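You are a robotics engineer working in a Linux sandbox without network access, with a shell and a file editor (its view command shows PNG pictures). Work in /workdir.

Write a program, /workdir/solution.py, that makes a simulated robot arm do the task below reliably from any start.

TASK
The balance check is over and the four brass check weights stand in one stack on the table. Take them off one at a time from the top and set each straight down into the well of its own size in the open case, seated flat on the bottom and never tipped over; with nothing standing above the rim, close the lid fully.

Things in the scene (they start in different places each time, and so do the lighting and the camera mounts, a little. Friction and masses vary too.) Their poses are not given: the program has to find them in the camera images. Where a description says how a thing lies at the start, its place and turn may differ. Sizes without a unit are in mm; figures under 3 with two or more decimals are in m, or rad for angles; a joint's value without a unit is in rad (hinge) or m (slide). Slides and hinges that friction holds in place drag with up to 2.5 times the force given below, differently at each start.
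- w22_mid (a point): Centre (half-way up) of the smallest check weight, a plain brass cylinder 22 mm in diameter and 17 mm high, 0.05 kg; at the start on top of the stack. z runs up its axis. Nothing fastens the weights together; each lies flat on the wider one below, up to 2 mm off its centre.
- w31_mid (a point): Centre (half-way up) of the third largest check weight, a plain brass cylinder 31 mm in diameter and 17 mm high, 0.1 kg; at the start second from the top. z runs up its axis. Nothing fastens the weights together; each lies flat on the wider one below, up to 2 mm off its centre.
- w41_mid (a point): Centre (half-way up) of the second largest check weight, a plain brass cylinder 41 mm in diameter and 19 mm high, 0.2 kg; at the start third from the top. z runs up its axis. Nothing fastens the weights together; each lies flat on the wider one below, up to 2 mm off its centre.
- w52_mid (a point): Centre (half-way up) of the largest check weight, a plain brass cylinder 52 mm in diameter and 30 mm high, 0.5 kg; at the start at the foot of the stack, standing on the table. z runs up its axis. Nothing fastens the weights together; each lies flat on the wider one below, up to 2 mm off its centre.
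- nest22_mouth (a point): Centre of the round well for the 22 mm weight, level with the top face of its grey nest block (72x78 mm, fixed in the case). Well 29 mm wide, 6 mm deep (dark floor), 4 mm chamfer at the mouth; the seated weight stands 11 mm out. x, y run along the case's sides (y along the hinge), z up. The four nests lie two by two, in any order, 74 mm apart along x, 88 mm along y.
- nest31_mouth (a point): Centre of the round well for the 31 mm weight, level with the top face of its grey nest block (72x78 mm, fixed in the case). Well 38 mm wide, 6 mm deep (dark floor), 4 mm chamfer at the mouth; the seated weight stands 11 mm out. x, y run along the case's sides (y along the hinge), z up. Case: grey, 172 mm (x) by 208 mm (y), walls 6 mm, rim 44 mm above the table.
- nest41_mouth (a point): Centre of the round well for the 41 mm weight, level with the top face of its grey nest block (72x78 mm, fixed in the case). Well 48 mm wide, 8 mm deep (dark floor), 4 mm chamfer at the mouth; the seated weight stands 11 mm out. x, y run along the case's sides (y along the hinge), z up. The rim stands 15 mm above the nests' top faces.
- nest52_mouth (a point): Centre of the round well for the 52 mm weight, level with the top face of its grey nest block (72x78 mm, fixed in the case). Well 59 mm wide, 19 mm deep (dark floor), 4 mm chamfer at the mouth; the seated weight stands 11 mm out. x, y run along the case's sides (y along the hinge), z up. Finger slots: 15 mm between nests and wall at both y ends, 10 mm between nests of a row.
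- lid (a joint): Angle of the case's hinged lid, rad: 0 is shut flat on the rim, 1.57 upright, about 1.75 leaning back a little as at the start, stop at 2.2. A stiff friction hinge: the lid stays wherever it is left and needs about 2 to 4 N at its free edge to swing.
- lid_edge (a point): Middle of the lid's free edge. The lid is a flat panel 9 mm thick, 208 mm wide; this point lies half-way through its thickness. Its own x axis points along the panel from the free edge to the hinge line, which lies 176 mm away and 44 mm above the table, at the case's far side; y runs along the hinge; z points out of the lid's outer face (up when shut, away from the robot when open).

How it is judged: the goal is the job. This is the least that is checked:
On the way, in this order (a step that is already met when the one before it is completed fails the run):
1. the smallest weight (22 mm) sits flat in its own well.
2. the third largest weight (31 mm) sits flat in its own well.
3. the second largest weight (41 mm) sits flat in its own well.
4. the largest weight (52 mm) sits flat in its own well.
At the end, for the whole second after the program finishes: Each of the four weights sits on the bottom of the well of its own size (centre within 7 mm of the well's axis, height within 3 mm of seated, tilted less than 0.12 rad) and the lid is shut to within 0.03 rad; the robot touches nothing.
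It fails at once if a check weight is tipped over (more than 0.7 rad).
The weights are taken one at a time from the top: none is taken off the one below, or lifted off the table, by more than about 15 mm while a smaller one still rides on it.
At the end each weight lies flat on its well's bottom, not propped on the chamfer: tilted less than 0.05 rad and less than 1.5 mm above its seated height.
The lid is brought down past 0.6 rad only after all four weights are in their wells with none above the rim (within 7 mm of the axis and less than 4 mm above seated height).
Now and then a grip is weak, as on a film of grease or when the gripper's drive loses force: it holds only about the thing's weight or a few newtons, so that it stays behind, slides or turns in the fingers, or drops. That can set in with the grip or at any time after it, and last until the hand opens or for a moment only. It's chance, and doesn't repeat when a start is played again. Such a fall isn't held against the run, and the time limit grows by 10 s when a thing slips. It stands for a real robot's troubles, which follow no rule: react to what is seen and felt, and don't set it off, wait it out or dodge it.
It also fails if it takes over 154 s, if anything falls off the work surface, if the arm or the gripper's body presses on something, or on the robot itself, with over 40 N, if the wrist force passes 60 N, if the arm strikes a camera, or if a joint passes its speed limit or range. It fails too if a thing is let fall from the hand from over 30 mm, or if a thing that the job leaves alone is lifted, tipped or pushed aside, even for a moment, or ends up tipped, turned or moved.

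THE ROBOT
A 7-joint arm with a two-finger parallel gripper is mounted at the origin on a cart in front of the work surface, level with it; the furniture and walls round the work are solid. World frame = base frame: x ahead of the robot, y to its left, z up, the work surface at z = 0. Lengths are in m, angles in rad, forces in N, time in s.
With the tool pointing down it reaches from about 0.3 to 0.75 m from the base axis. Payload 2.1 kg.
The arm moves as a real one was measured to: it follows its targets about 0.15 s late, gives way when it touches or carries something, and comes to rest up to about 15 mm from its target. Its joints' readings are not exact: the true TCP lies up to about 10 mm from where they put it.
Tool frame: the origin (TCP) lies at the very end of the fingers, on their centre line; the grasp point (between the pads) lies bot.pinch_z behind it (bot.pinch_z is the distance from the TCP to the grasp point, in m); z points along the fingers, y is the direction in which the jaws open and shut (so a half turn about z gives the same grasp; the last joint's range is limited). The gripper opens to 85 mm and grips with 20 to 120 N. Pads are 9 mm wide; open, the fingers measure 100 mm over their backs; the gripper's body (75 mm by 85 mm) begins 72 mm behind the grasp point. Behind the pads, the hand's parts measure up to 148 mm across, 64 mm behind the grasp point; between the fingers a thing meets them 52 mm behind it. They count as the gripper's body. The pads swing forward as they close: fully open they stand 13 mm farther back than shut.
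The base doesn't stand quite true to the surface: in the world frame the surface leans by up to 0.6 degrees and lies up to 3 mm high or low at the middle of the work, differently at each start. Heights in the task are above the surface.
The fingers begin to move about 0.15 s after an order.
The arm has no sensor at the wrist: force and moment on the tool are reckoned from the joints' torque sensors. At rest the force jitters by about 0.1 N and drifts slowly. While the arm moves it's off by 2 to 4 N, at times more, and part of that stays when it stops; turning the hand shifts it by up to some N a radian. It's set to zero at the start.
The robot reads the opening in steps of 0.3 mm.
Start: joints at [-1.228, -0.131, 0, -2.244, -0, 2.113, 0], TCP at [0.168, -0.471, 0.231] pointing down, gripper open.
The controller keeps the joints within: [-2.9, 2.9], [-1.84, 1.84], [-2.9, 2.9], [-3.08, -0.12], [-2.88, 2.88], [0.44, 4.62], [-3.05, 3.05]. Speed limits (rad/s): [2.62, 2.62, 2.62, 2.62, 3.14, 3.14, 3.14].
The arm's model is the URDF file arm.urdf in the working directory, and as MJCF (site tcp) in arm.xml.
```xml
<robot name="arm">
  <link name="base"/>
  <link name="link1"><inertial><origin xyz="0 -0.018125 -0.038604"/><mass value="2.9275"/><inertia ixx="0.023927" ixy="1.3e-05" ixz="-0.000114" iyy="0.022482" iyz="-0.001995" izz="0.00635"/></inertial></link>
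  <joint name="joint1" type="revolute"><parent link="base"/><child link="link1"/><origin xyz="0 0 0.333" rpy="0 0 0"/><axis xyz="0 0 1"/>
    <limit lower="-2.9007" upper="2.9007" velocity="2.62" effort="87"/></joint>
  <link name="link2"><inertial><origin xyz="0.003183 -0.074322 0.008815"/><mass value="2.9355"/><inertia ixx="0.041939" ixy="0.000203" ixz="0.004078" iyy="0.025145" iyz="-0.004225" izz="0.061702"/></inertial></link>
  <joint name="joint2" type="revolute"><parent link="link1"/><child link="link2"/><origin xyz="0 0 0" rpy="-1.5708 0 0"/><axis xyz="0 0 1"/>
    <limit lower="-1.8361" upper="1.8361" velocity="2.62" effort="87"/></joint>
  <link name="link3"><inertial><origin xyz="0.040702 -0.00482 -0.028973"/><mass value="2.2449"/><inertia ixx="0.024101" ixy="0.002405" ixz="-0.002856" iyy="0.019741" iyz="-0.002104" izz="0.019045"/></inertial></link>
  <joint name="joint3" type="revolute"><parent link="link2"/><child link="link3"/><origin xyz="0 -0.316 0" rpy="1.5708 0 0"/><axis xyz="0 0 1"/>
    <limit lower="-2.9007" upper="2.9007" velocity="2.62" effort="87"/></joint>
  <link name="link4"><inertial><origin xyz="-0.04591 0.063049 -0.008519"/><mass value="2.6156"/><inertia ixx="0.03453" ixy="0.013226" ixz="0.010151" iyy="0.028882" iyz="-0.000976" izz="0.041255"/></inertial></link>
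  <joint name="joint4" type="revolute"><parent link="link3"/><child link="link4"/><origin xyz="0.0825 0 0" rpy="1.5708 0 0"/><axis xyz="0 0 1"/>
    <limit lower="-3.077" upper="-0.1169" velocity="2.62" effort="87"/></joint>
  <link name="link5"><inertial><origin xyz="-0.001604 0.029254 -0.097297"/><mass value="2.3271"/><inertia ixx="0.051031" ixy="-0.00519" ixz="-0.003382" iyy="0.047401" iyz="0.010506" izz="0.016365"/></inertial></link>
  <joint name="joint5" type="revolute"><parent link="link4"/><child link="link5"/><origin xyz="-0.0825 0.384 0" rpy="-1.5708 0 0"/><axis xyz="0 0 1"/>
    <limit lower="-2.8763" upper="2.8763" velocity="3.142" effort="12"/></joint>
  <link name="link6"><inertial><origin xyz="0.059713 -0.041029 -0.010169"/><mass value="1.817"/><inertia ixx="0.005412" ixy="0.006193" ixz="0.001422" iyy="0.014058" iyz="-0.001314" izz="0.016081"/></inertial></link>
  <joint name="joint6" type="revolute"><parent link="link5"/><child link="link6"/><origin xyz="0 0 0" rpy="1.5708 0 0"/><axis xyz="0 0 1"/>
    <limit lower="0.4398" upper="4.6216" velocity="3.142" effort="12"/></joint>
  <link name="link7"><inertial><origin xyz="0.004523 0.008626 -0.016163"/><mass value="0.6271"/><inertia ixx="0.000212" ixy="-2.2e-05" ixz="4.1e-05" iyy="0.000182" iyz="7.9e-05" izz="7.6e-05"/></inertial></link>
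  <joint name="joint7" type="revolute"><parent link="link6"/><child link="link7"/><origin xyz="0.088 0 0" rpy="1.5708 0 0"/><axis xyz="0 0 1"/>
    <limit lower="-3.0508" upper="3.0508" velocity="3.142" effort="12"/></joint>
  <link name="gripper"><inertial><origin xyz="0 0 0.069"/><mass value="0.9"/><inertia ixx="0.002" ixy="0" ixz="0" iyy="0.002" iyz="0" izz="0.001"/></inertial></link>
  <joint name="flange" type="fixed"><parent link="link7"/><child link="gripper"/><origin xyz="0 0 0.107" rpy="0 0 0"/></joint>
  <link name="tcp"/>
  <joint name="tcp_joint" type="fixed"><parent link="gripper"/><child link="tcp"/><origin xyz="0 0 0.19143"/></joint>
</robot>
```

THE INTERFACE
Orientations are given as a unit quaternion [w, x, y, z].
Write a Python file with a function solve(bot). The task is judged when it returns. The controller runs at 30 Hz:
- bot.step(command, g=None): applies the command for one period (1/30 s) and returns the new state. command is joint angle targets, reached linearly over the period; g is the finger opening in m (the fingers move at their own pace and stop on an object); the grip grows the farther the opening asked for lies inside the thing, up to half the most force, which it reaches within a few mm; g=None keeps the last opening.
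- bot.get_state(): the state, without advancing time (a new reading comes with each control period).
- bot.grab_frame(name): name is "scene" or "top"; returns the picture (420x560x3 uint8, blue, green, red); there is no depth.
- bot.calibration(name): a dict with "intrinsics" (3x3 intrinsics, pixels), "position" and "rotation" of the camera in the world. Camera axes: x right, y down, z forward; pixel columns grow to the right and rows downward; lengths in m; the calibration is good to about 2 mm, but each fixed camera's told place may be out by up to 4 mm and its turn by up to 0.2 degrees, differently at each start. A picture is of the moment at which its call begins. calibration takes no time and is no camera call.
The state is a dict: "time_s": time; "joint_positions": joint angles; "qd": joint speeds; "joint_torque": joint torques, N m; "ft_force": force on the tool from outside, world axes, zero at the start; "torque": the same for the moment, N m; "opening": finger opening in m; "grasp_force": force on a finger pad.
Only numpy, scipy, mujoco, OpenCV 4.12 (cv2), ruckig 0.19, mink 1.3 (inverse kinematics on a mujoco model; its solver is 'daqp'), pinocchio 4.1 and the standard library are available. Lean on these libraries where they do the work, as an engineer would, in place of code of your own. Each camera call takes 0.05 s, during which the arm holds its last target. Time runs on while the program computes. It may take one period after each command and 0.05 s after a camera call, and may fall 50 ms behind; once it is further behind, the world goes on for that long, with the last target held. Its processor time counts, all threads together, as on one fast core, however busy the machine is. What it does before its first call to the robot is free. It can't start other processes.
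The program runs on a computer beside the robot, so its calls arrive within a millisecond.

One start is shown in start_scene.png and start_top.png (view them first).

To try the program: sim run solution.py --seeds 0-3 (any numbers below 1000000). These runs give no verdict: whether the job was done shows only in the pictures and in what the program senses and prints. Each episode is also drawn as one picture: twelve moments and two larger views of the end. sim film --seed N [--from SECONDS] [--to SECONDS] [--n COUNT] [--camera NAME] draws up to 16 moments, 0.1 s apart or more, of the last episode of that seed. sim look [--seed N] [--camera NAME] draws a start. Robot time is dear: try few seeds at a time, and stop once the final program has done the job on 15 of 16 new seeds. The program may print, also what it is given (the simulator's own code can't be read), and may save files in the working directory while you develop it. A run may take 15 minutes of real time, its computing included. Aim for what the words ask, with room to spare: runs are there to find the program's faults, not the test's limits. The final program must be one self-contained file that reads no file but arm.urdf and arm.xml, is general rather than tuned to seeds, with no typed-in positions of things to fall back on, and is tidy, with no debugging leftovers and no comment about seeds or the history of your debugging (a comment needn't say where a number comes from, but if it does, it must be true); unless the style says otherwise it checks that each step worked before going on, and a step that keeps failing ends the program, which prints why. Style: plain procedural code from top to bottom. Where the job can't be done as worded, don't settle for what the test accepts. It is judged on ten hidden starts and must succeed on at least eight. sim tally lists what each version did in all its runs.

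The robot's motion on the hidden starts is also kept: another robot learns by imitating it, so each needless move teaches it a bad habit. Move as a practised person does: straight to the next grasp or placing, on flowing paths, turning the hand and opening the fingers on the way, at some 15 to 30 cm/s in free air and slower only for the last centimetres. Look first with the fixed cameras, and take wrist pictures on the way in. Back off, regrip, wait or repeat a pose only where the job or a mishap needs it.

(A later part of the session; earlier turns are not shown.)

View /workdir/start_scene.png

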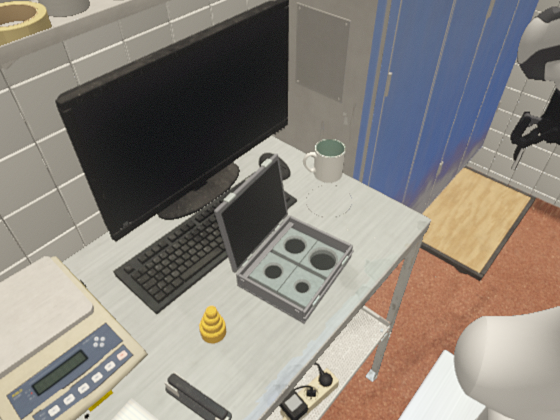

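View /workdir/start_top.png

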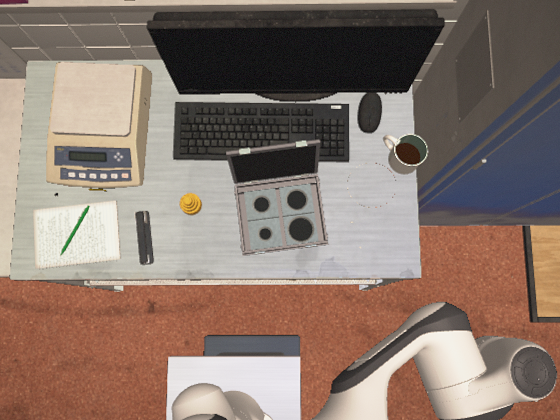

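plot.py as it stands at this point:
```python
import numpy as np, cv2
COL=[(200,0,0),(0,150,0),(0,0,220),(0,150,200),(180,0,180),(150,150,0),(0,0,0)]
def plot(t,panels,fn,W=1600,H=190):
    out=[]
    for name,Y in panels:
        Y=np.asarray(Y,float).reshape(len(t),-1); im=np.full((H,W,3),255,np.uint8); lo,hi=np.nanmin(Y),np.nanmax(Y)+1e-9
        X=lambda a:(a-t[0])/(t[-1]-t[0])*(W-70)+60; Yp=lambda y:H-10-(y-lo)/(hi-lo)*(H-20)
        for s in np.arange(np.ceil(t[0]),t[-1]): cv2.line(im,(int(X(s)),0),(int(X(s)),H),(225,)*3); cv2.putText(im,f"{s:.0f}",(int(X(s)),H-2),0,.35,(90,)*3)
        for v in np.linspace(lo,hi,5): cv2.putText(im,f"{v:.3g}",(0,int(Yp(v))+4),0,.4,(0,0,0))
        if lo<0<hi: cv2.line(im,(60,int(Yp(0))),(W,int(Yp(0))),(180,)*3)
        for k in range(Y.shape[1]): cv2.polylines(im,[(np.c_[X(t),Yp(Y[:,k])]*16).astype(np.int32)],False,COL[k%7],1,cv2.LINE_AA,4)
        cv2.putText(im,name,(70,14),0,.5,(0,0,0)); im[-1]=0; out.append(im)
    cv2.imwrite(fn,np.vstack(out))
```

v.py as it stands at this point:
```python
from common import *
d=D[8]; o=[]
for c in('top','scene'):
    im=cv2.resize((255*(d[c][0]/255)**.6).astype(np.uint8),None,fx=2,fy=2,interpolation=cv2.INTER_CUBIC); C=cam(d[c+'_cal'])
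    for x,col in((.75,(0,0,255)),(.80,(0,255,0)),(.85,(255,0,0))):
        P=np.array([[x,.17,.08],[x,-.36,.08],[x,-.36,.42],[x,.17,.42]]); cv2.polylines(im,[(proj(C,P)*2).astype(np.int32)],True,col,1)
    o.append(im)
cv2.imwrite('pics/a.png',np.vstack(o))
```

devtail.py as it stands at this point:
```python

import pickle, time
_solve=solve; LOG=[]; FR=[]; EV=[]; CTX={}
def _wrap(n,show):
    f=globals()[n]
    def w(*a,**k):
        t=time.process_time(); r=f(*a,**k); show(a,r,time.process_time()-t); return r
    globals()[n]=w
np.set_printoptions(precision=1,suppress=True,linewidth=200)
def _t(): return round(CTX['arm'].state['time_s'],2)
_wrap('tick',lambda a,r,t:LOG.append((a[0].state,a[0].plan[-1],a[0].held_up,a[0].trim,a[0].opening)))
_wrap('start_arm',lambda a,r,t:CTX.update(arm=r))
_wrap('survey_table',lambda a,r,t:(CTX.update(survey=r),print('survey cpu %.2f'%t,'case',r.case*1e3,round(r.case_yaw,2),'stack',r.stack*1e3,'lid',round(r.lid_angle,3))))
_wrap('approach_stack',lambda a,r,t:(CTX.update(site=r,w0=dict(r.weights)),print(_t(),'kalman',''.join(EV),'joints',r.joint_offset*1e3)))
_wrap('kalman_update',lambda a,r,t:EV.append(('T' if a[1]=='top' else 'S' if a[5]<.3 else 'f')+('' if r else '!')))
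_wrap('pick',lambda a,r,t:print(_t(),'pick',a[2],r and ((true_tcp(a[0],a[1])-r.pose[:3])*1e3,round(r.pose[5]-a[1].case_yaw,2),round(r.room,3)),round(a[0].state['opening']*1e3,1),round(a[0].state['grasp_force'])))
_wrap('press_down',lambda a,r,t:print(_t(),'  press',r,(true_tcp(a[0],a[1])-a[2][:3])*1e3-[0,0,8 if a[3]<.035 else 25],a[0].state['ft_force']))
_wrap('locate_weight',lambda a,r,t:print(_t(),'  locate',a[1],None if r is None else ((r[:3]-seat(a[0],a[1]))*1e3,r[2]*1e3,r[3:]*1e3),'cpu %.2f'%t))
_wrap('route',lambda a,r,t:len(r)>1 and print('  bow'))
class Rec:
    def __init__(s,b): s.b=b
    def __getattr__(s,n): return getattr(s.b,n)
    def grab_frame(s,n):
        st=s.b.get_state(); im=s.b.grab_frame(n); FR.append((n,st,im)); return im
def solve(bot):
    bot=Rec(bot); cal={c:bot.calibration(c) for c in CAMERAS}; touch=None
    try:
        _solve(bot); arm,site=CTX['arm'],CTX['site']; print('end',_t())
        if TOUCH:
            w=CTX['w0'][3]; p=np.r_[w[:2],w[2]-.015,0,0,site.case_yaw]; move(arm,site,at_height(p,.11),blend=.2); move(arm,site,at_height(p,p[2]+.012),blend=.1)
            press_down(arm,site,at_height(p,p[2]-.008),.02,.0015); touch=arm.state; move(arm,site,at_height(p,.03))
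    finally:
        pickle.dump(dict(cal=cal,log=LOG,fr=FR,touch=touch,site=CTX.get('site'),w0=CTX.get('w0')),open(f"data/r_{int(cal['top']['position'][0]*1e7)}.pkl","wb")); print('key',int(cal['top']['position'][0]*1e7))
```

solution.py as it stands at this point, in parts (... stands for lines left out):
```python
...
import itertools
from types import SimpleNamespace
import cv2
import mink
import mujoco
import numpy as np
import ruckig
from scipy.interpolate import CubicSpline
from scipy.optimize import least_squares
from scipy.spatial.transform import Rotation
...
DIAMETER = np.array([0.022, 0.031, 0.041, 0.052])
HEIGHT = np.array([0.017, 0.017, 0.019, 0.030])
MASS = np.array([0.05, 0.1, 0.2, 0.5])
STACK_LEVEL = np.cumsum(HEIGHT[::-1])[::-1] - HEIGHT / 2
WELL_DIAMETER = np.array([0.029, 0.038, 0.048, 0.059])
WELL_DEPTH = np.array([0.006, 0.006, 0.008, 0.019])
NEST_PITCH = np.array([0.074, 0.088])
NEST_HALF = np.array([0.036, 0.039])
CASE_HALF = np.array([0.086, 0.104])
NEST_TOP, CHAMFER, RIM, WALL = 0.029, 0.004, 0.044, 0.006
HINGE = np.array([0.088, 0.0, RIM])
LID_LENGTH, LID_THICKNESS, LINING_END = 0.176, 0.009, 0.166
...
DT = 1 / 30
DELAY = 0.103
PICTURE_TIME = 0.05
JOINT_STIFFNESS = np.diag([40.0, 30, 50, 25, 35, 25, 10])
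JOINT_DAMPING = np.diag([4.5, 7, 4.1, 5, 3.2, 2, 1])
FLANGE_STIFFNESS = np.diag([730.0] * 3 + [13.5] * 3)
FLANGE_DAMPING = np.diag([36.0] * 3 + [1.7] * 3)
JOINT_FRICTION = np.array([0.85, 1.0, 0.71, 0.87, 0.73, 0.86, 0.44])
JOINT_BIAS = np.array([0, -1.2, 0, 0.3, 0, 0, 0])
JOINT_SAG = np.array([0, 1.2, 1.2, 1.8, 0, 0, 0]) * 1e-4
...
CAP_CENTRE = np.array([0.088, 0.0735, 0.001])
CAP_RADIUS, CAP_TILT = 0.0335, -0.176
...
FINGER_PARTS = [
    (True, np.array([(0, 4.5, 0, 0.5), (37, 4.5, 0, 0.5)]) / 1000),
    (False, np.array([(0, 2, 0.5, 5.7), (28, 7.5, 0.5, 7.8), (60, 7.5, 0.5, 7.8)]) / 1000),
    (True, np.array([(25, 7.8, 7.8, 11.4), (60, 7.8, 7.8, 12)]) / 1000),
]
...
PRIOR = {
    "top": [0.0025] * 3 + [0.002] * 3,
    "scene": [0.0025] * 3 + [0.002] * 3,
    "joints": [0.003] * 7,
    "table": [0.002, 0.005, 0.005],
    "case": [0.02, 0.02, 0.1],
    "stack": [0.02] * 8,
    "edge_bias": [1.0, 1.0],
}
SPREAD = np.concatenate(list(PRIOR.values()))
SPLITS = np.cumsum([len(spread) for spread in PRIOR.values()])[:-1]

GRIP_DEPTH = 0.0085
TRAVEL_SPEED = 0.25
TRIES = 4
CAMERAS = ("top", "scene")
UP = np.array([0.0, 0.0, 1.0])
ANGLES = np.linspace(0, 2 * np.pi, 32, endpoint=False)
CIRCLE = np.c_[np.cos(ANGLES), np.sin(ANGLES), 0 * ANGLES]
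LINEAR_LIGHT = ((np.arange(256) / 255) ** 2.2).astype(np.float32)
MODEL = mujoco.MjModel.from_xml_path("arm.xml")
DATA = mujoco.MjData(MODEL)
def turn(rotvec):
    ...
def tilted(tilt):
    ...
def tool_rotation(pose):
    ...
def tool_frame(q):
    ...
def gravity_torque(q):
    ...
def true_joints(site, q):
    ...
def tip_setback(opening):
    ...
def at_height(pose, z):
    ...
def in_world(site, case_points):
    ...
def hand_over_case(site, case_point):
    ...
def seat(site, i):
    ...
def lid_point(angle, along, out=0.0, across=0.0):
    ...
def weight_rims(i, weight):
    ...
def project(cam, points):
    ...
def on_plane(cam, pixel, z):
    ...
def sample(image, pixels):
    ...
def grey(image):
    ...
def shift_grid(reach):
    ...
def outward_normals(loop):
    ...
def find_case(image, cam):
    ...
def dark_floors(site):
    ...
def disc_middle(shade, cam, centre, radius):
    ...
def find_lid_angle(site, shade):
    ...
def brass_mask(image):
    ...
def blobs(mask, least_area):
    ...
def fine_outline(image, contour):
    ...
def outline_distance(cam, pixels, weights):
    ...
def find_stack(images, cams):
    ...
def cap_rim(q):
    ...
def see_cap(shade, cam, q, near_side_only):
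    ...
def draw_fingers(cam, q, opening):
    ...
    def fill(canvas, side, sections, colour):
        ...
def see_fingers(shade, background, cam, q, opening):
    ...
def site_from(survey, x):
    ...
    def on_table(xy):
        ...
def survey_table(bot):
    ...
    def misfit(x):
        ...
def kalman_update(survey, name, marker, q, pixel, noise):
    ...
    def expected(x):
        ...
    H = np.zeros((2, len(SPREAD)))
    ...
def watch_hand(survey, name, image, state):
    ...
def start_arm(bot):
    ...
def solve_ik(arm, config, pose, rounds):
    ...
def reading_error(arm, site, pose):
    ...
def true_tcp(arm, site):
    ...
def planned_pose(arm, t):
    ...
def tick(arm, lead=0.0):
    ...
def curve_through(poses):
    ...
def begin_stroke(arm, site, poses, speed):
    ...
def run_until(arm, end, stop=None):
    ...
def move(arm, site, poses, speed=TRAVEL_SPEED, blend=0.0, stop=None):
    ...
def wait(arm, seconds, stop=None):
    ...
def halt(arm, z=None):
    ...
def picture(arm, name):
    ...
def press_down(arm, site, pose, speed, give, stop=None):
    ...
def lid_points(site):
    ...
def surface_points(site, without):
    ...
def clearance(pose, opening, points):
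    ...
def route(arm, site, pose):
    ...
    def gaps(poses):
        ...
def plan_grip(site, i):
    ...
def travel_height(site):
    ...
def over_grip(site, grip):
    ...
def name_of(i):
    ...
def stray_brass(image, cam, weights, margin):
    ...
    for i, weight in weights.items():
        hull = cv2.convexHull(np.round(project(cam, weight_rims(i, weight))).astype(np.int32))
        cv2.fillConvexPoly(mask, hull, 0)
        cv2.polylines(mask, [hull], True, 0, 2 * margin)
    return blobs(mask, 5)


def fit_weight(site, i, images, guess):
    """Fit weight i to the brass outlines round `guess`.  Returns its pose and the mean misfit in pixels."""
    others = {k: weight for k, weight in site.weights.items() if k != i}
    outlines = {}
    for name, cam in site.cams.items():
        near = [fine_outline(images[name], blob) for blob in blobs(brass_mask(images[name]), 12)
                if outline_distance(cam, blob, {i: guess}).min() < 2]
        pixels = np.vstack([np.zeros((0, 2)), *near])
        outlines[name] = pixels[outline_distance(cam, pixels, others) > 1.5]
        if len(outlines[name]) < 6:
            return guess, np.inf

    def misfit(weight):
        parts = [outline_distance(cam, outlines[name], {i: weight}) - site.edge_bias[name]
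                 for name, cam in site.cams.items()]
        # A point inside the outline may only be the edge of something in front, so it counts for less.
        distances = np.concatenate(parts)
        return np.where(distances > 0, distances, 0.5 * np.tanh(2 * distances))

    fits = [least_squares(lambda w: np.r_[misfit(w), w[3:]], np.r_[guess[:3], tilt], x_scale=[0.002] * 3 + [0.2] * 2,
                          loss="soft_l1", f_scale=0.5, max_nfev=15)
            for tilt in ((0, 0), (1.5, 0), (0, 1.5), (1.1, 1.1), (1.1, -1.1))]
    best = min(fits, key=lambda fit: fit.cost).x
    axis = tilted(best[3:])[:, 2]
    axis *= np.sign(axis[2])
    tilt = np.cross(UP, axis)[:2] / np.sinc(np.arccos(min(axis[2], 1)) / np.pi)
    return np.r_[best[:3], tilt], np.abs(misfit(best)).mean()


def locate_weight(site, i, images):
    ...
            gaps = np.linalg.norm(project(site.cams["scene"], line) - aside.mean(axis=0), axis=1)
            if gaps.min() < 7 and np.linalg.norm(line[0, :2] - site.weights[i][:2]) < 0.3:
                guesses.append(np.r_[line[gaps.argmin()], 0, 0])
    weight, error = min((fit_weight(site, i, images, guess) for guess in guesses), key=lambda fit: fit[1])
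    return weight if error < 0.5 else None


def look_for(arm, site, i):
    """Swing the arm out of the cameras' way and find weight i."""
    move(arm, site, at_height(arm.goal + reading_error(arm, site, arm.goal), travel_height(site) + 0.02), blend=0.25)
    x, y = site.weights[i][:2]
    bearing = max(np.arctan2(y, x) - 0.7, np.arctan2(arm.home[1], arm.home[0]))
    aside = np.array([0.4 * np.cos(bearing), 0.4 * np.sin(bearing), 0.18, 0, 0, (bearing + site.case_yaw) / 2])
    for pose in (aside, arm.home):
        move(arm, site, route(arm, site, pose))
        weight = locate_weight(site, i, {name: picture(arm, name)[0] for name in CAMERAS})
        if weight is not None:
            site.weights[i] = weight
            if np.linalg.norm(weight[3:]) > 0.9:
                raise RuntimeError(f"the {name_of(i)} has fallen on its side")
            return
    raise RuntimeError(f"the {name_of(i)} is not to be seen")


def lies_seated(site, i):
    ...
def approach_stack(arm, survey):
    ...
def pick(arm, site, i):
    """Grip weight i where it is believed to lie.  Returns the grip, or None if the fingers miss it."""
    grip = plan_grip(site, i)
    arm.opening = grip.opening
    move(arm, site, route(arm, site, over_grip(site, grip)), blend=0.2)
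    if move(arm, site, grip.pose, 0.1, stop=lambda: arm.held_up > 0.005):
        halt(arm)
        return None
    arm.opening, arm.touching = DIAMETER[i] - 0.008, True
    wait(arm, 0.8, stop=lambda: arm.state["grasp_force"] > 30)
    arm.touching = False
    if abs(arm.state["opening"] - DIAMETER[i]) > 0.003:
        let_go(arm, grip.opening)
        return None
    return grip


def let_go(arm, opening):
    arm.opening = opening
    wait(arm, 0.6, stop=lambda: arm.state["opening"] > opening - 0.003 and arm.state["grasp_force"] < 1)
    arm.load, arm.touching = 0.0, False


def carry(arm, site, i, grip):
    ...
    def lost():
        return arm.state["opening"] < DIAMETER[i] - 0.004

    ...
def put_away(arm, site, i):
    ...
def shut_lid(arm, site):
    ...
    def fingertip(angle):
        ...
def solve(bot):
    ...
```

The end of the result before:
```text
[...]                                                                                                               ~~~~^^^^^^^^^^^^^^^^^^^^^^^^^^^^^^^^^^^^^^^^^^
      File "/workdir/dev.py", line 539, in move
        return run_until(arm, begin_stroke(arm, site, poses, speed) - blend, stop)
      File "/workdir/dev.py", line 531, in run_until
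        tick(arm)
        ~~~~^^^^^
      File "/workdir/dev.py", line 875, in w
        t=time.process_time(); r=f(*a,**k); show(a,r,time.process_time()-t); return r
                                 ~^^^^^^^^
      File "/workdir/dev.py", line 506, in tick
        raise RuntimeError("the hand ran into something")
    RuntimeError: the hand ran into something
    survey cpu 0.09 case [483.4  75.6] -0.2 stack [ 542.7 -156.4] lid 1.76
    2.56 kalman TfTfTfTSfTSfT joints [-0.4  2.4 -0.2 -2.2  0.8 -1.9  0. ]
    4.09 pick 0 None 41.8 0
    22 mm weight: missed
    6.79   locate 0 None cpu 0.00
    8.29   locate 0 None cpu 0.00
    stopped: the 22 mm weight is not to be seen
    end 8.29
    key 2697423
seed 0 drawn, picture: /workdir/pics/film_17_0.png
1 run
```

```bash
cd /workdir; wc -l solution.py; cat > pl.py <<'E'
import sys,pickle
from solution import *
from plot import plot
d=pickle.load(open(f'data/r_{sys.argv[1]}.pkl','rb')); L=d['log']; t=np.array([l[0]['time_s'] for l in L])
pt=np.array([l[1][0] for l in L]); pq=np.array([l[1][1] for l in L])
P=np.array([tool_frame(l[0]['joint_positions'])[0] for l in L]); Pr=np.array([tool_frame([np.interp(x,pt,j) for j in pq.T])[0] for x in t])
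a,b=(float(sys.argv[2]),float(sys.argv[3])) if len(sys.argv)>2 else (0,1e3); m=(t>a)&(t<b)
V=np.gradient(P,t,axis=0)
plot(t[m],[(n,np.array(y)[m]) for n,y in [('z',P[:,2]*1e3),('v',np.c_[V,np.linalg.norm(V,axis=1)]),('err',(P-Pr)*1e3),('F',[l[0]['ft_force'] for l in L]),('trim',[l[3] for l in L]),('open',[(l[0]['opening']*1e3,l[4]*1e3,l[0]['grasp_force']) for l in L])]],'pics/p.png')
E
python pl.py 2697423 0 9; sim film --seed 0 --from 2.5 --to 4.5 --n 9
```

View /workdir/pics/p.png

```text
867 solution.py
picture: /workdir/pics/part_0_0.png
```

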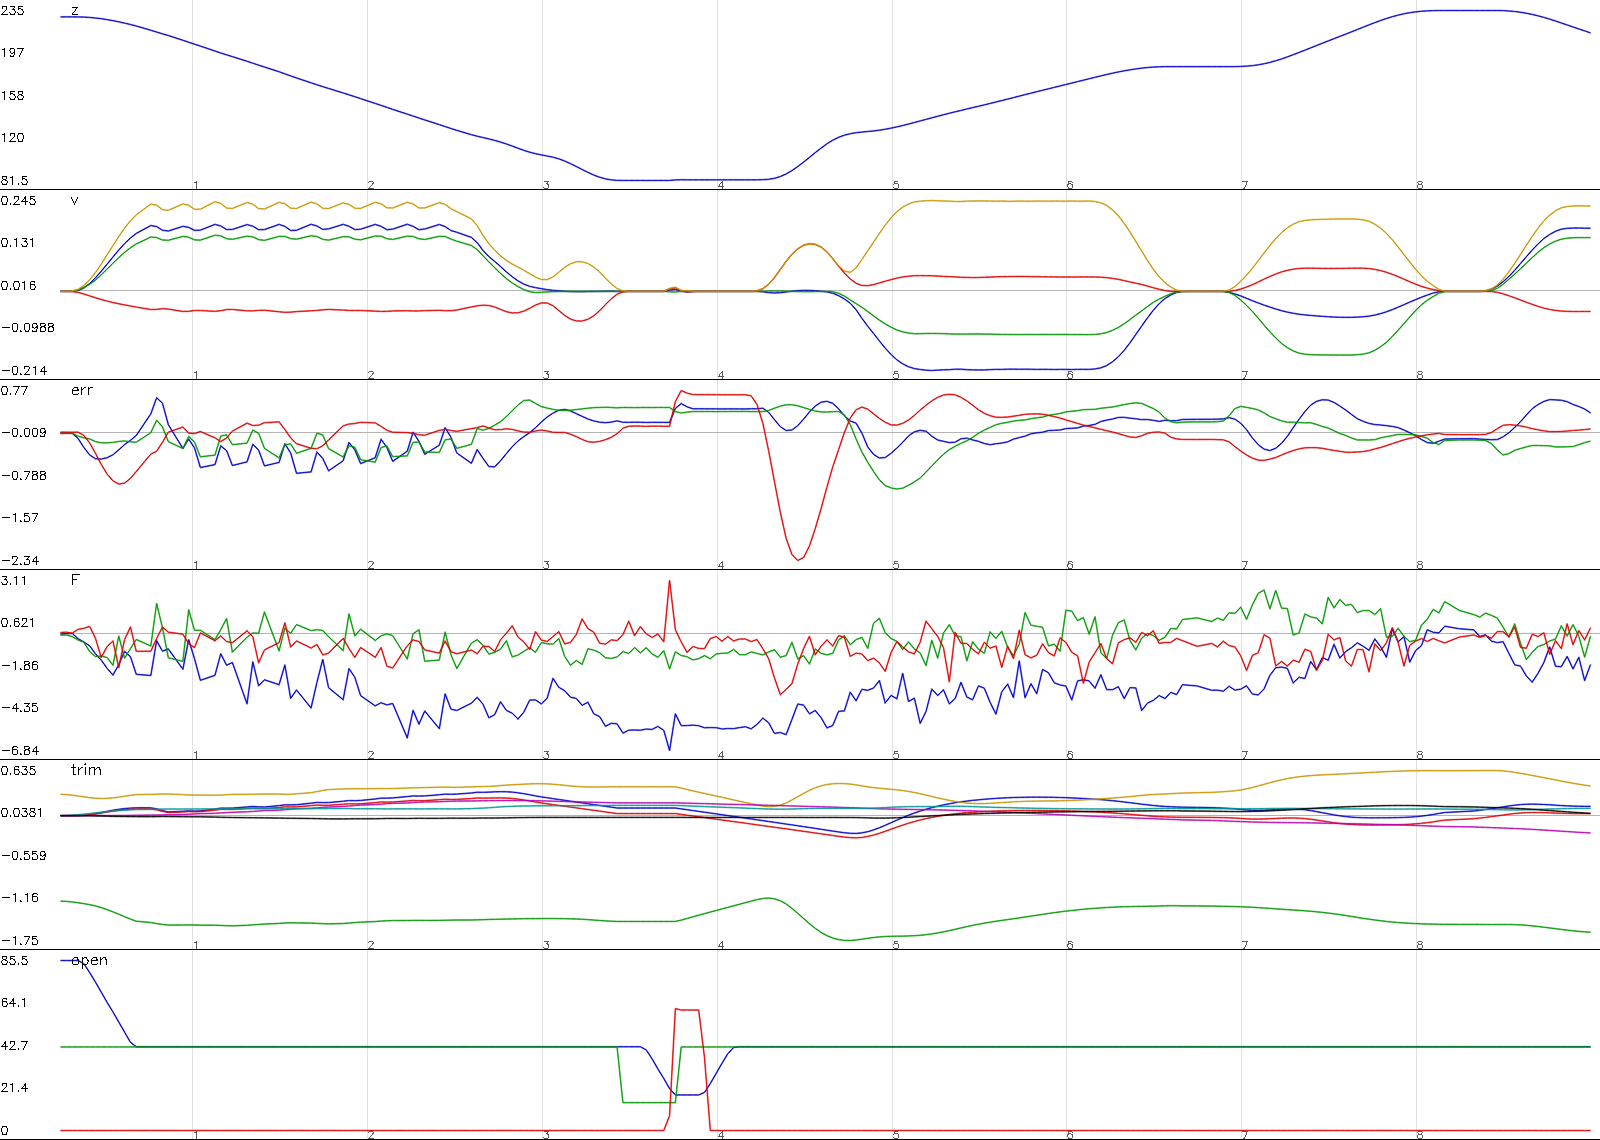

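```bash
cd /workdir; python - <<'E'
s=open('solution.py').read()
a=s.index('def fit_weight'); b=s.index('def look_for')
s=s[:a]+'''def upright_tilt(tilt):
    """The least tilt that gives a cylinder the same axis."""
    axis = tilted(tilt)[:, 2]
    axis *= np.sign(axis[2])
    return np.cross(UP, axis)[:2] / np.sinc(np.arccos(min(axis[2], 1)) / np.pi)


def places_to_try(site, i, images):
    """Where weight i was last known, and wherever both cameras show brass that the others do not explain."""
    others = {k: weight for k, weight in site.weights.items() if k != i}
    places = [site.weights[i][:3]]
    for above, aside in itertools.product(*(stray_brass(images[name], site.cams[name], others, 1) for name in CAMERAS)):
        ends = [on_plane(site.cams["top"], above.mean(axis=0), site.case_origin[2] + z) for z in (0.005, 0.09)]
        line = np.linspace(*ends, 45)
        gaps = np.linalg.norm(project(site.cams["scene"], line) - aside.mean(axis=0), axis=1)
        if gaps.min() < 7 and cv2.contourArea(above) < 700 and np.linalg.norm(ends[0] - places[0]) < 0.25:
            places.append(line[gaps.argmin()])
    return places


def locate_weights(site, i, images):
    """Fit the weights to the brass outlines: weight i freely, the others with a small shift.  None if it fails."""
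    places = places_to_try(site, i, images)
    outlines = {}
    for name, cam in site.cams.items():
        spots = project(cam, np.array(places + [weight[:3] for weight in site.weights.values()]))
        near = [fine_outline(images[name], blob) for blob in blobs(brass_mask(images[name]), 12)
                if max(cv2.pointPolygonTest(blob, tuple(spot), True) for spot in spots) > -4]
        outlines[name] = np.vstack([np.zeros((0, 2)), *near])

    def arranged(x):
        weights = {k: weight + np.r_[x[5 + 2 * k:7 + 2 * k], 0, 0, 0] for k, weight in site.weights.items()}
        return weights | {i: x[:5]}

    def distances(weights, name):
        return outline_distance(site.cams[name], outlines[name], weights) - site.edge_bias[name]

    def misfit(x, place):
        d = np.concatenate([distances(arranged(x), name) for name in CAMERAS])
        # A point inside the outline may only be the edge of something in front, so it counts for less.
        return np.r_[np.where(d > 0, d, 0.6 * np.tanh(d / 0.6)), (x[:3] - place) / 0.008, x[3:5], x[5:] / 0.003]

    fits = [least_squares(misfit, np.r_[place, tilt, np.zeros(8)], args=(place,), loss="soft_l1", f_scale=0.5,
                          x_scale=[0.002] * 3 + [0.2] * 2 + [0.002] * 8, max_nfev=10)
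            for place in places for tilt in ((0, 0), (1.4, 0), (0, 1.4), (1, 1), (1, -1))]
    weights = arranged(min(fits, key=lambda fit: fit.cost).x)
    weights[i] = np.r_[weights[i][:3], upright_tilt(weights[i][3:])]
    own = [np.sum(np.abs(distances({i: weights[i]}, name)) < 0.6) for name in CAMERAS]
    unexplained = sum(np.sum(distances(weights, name) > 1.5) for name in CAMERAS)
    return weights if sum(own) >= 14 and unexplained <= 8 else None


'''+s[b:]
s=s.replace('''        weight = locate_weight(site, i, {name: picture(arm, name)[0] for name in CAMERAS})
        if weight is not None:
            site.weights[i] = weight
            if np.linalg.norm(weight[3:]) > 0.9:''','''        weights = locate_weights(site, i, {name: picture(arm, name)[0] for name in CAMERAS})
        if weights:
            site.weights = weights
            if np.linalg.norm(weights[i][3:]) > 0.9:''')
s=s.replace("DIAMETER[i] - 0.008, True","DIAMETER[i] - SQUEEZE, True")
s=s.replace('''    if abs(arm.state["opening"] - DIAMETER[i]) > 0.003:''','''    if is_empty(arm, i) or arm.state["opening"] > DIAMETER[i] + 0.003:''')
s=s.replace('''        return arm.state["opening"] < DIAMETER[i] - 0.004''','''        return is_empty(arm, i)''')
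s=s.replace('''def let_go(''','''def is_empty(arm, i):
    """The fingers flex by some 4 mm on a weight; they only get near the opening asked for without one."""
    return arm.state["opening"] < DIAMETER[i] - SQUEEZE + 0.003


def let_go(''')
s=s.replace("TRAVEL_SPEED = 0.25","SQUEEZE = 0.011\nTRAVEL_SPEED = 0.25")
open('solution.py','w').write(s)
s=open('devtail.py').read()
s=s.replace("_wrap('locate_weight',lambda a,r,t:print(_t(),'  locate',a[1],None if r is None else ((r[:3]-seat(a[0],a[1]))*1e3,r[2]*1e3,r[3:]*1e3)","_wrap('locate_weights',lambda a,r,t:print(_t(),'  locate',a[1],None if r is None else ((r[a[1]][:3]-seat(a[0],a[1]))*1e3,r[a[1]]*1e3)")
s=s.replace("if TOUCH:","if TOUCH and CTX.get('shut'):").replace("class Rec","_wrap('shut_lid',lambda a,r,t:CTX.update(shut=1))\nclass Rec")
open('devtail.py','w').write(s)
E
cat > mk <<'E'
#!/bin/sh
(cat solution.py; echo "TOUCH=$1"; cat devtail.py) > dev.py
E
chmod +x mk; cat > v.py <<'E'
import pickle,time
from solution import *
d=pickle.load(open('data/r_2697423.pkl','rb')); s=d['site']
for k in (-4,-2):
    t=time.time(); r=locate_weights(s,0,{n:im for n,_,im in d['fr'][k:][:2]}); print(time.time()-t,r and [((r[i]-s.weights[i])*1e3).round(1) for i in range(4)])
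E
python v.py; ./mk 1; sim run dev.py --seeds 0
```

```text
0.18030214309692383 [array([ 0.3,  0.9, -0.1,  1. , 49. ]), array([0.1, 0.8, 0. , 0. , 0. ]), array([-0.9,  0.4,  0. ,  0. ,  0. ]), array([ 0. , -0.1,  0. ,  0. ,  0. ])]
0.1616058349609375 [array([ 0.4,  0.9, -0.1, 16.5, 54.8]), array([0.1, 0.8, 0. , 0. , 0. ]), array([-0.9,  0.4,  0. ,  0. ,  0. ]), array([ 0. , -0.1,  0. ,  0. ,  0. ])]
seed 0: stopped at 18.52 s: the program stopped with an error, or used up its computing time (18.52 s, 0.11 s of it while the program computed)
  peaks (forces smoothed over 0.04 s; joint_speed as a share of its limit): {'wrist_N': 7.57, 'joint_speed': 0.29}
  printed:
    Traceback (most recent call last):
      File "/workdir/dev.py", line 909, in solve
        _solve(bot); arm,site=CTX['arm'],CTX['site']; print('end',_t())
        ~~~~~~^^^^^
      File "/workdir/dev.py", line 875, in solve
        put_away(arm, site, i)
        ~~~~~~~~^^^^^^^^^^^^^^
      File "/workdir/dev.py", line 830, in put_away
        grip = pick(arm, site, i)
      File "/workdir/dev.py", line 887, in w
        t=time.process_time(); r=f(*a,**k); show(a,r,time.process_time()-t); return r
                                 ~^^^^^^^^
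      File "/workdir/dev.py", line 769, in pick
        grip = plan_grip(site, i)
      File "/workdir/dev.py", line 636, in plan_grip
        grip.room = min(clearance(pose, grip.opening, surfaces), clearance(pose, grip.opening, lid) - 0.008)
                        ~~~~~~~~~^^^^^^^^^^^^^^^^^^^^^^^^^^^^^^
      File "/workdir/dev.py", line 602, in clearance
        return np.maximum(boxes[:, :1] - local, local - boxes[:, 1:]).max(axis=2).min()
               ~~~~~~~~~~~~~~~~~~~~~~~~~~~~~~~~~~~~~~~~~~~~~~~~~~~~~~~~~~~~~~~~~~~~~~^^
    ValueError: zero-size array to reduction operation minimum which has no identity
    survey cpu 0.09 case [483.4  75.6] -0.2 stack [ 542.7 -156.4] lid 1.76
    2.56 kalman TfTfTfTSfTSfT joints [-0.4  2.4 -0.2 -2.2  0.8 -1.9  0. ]
    3.76 pick 0 (array([0.5, 0.4, 0.5]), np.float64(0.0), np.float64(0.01)) 17.9 61
      bow
    6.29   press True [ 1.8  0.2 -0.7] [-5.6 -0.8  8.8]
      bow
    9.09 pick 1 (array([ 0.4, -0.7,  0.6]), np.float64(0.0), np.float64(0.011)) 27.1 61
      bow
    11.89   press True [1.  1.  0.5] [-4.6 -1.4  3.8]
      bow
    14.99 pick 2 (array([ 0.6, -0.8,  0.7]), np.float64(0.0), np.float64(0.014)) 37.3 63
      bow
    17.96   press True [0.9 1.2 0.3] [-5.9 -1.   2.1]
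    key 2697423
seed 0 drawn, picture: /workdir/pics/film_18_0.png
1 run
```

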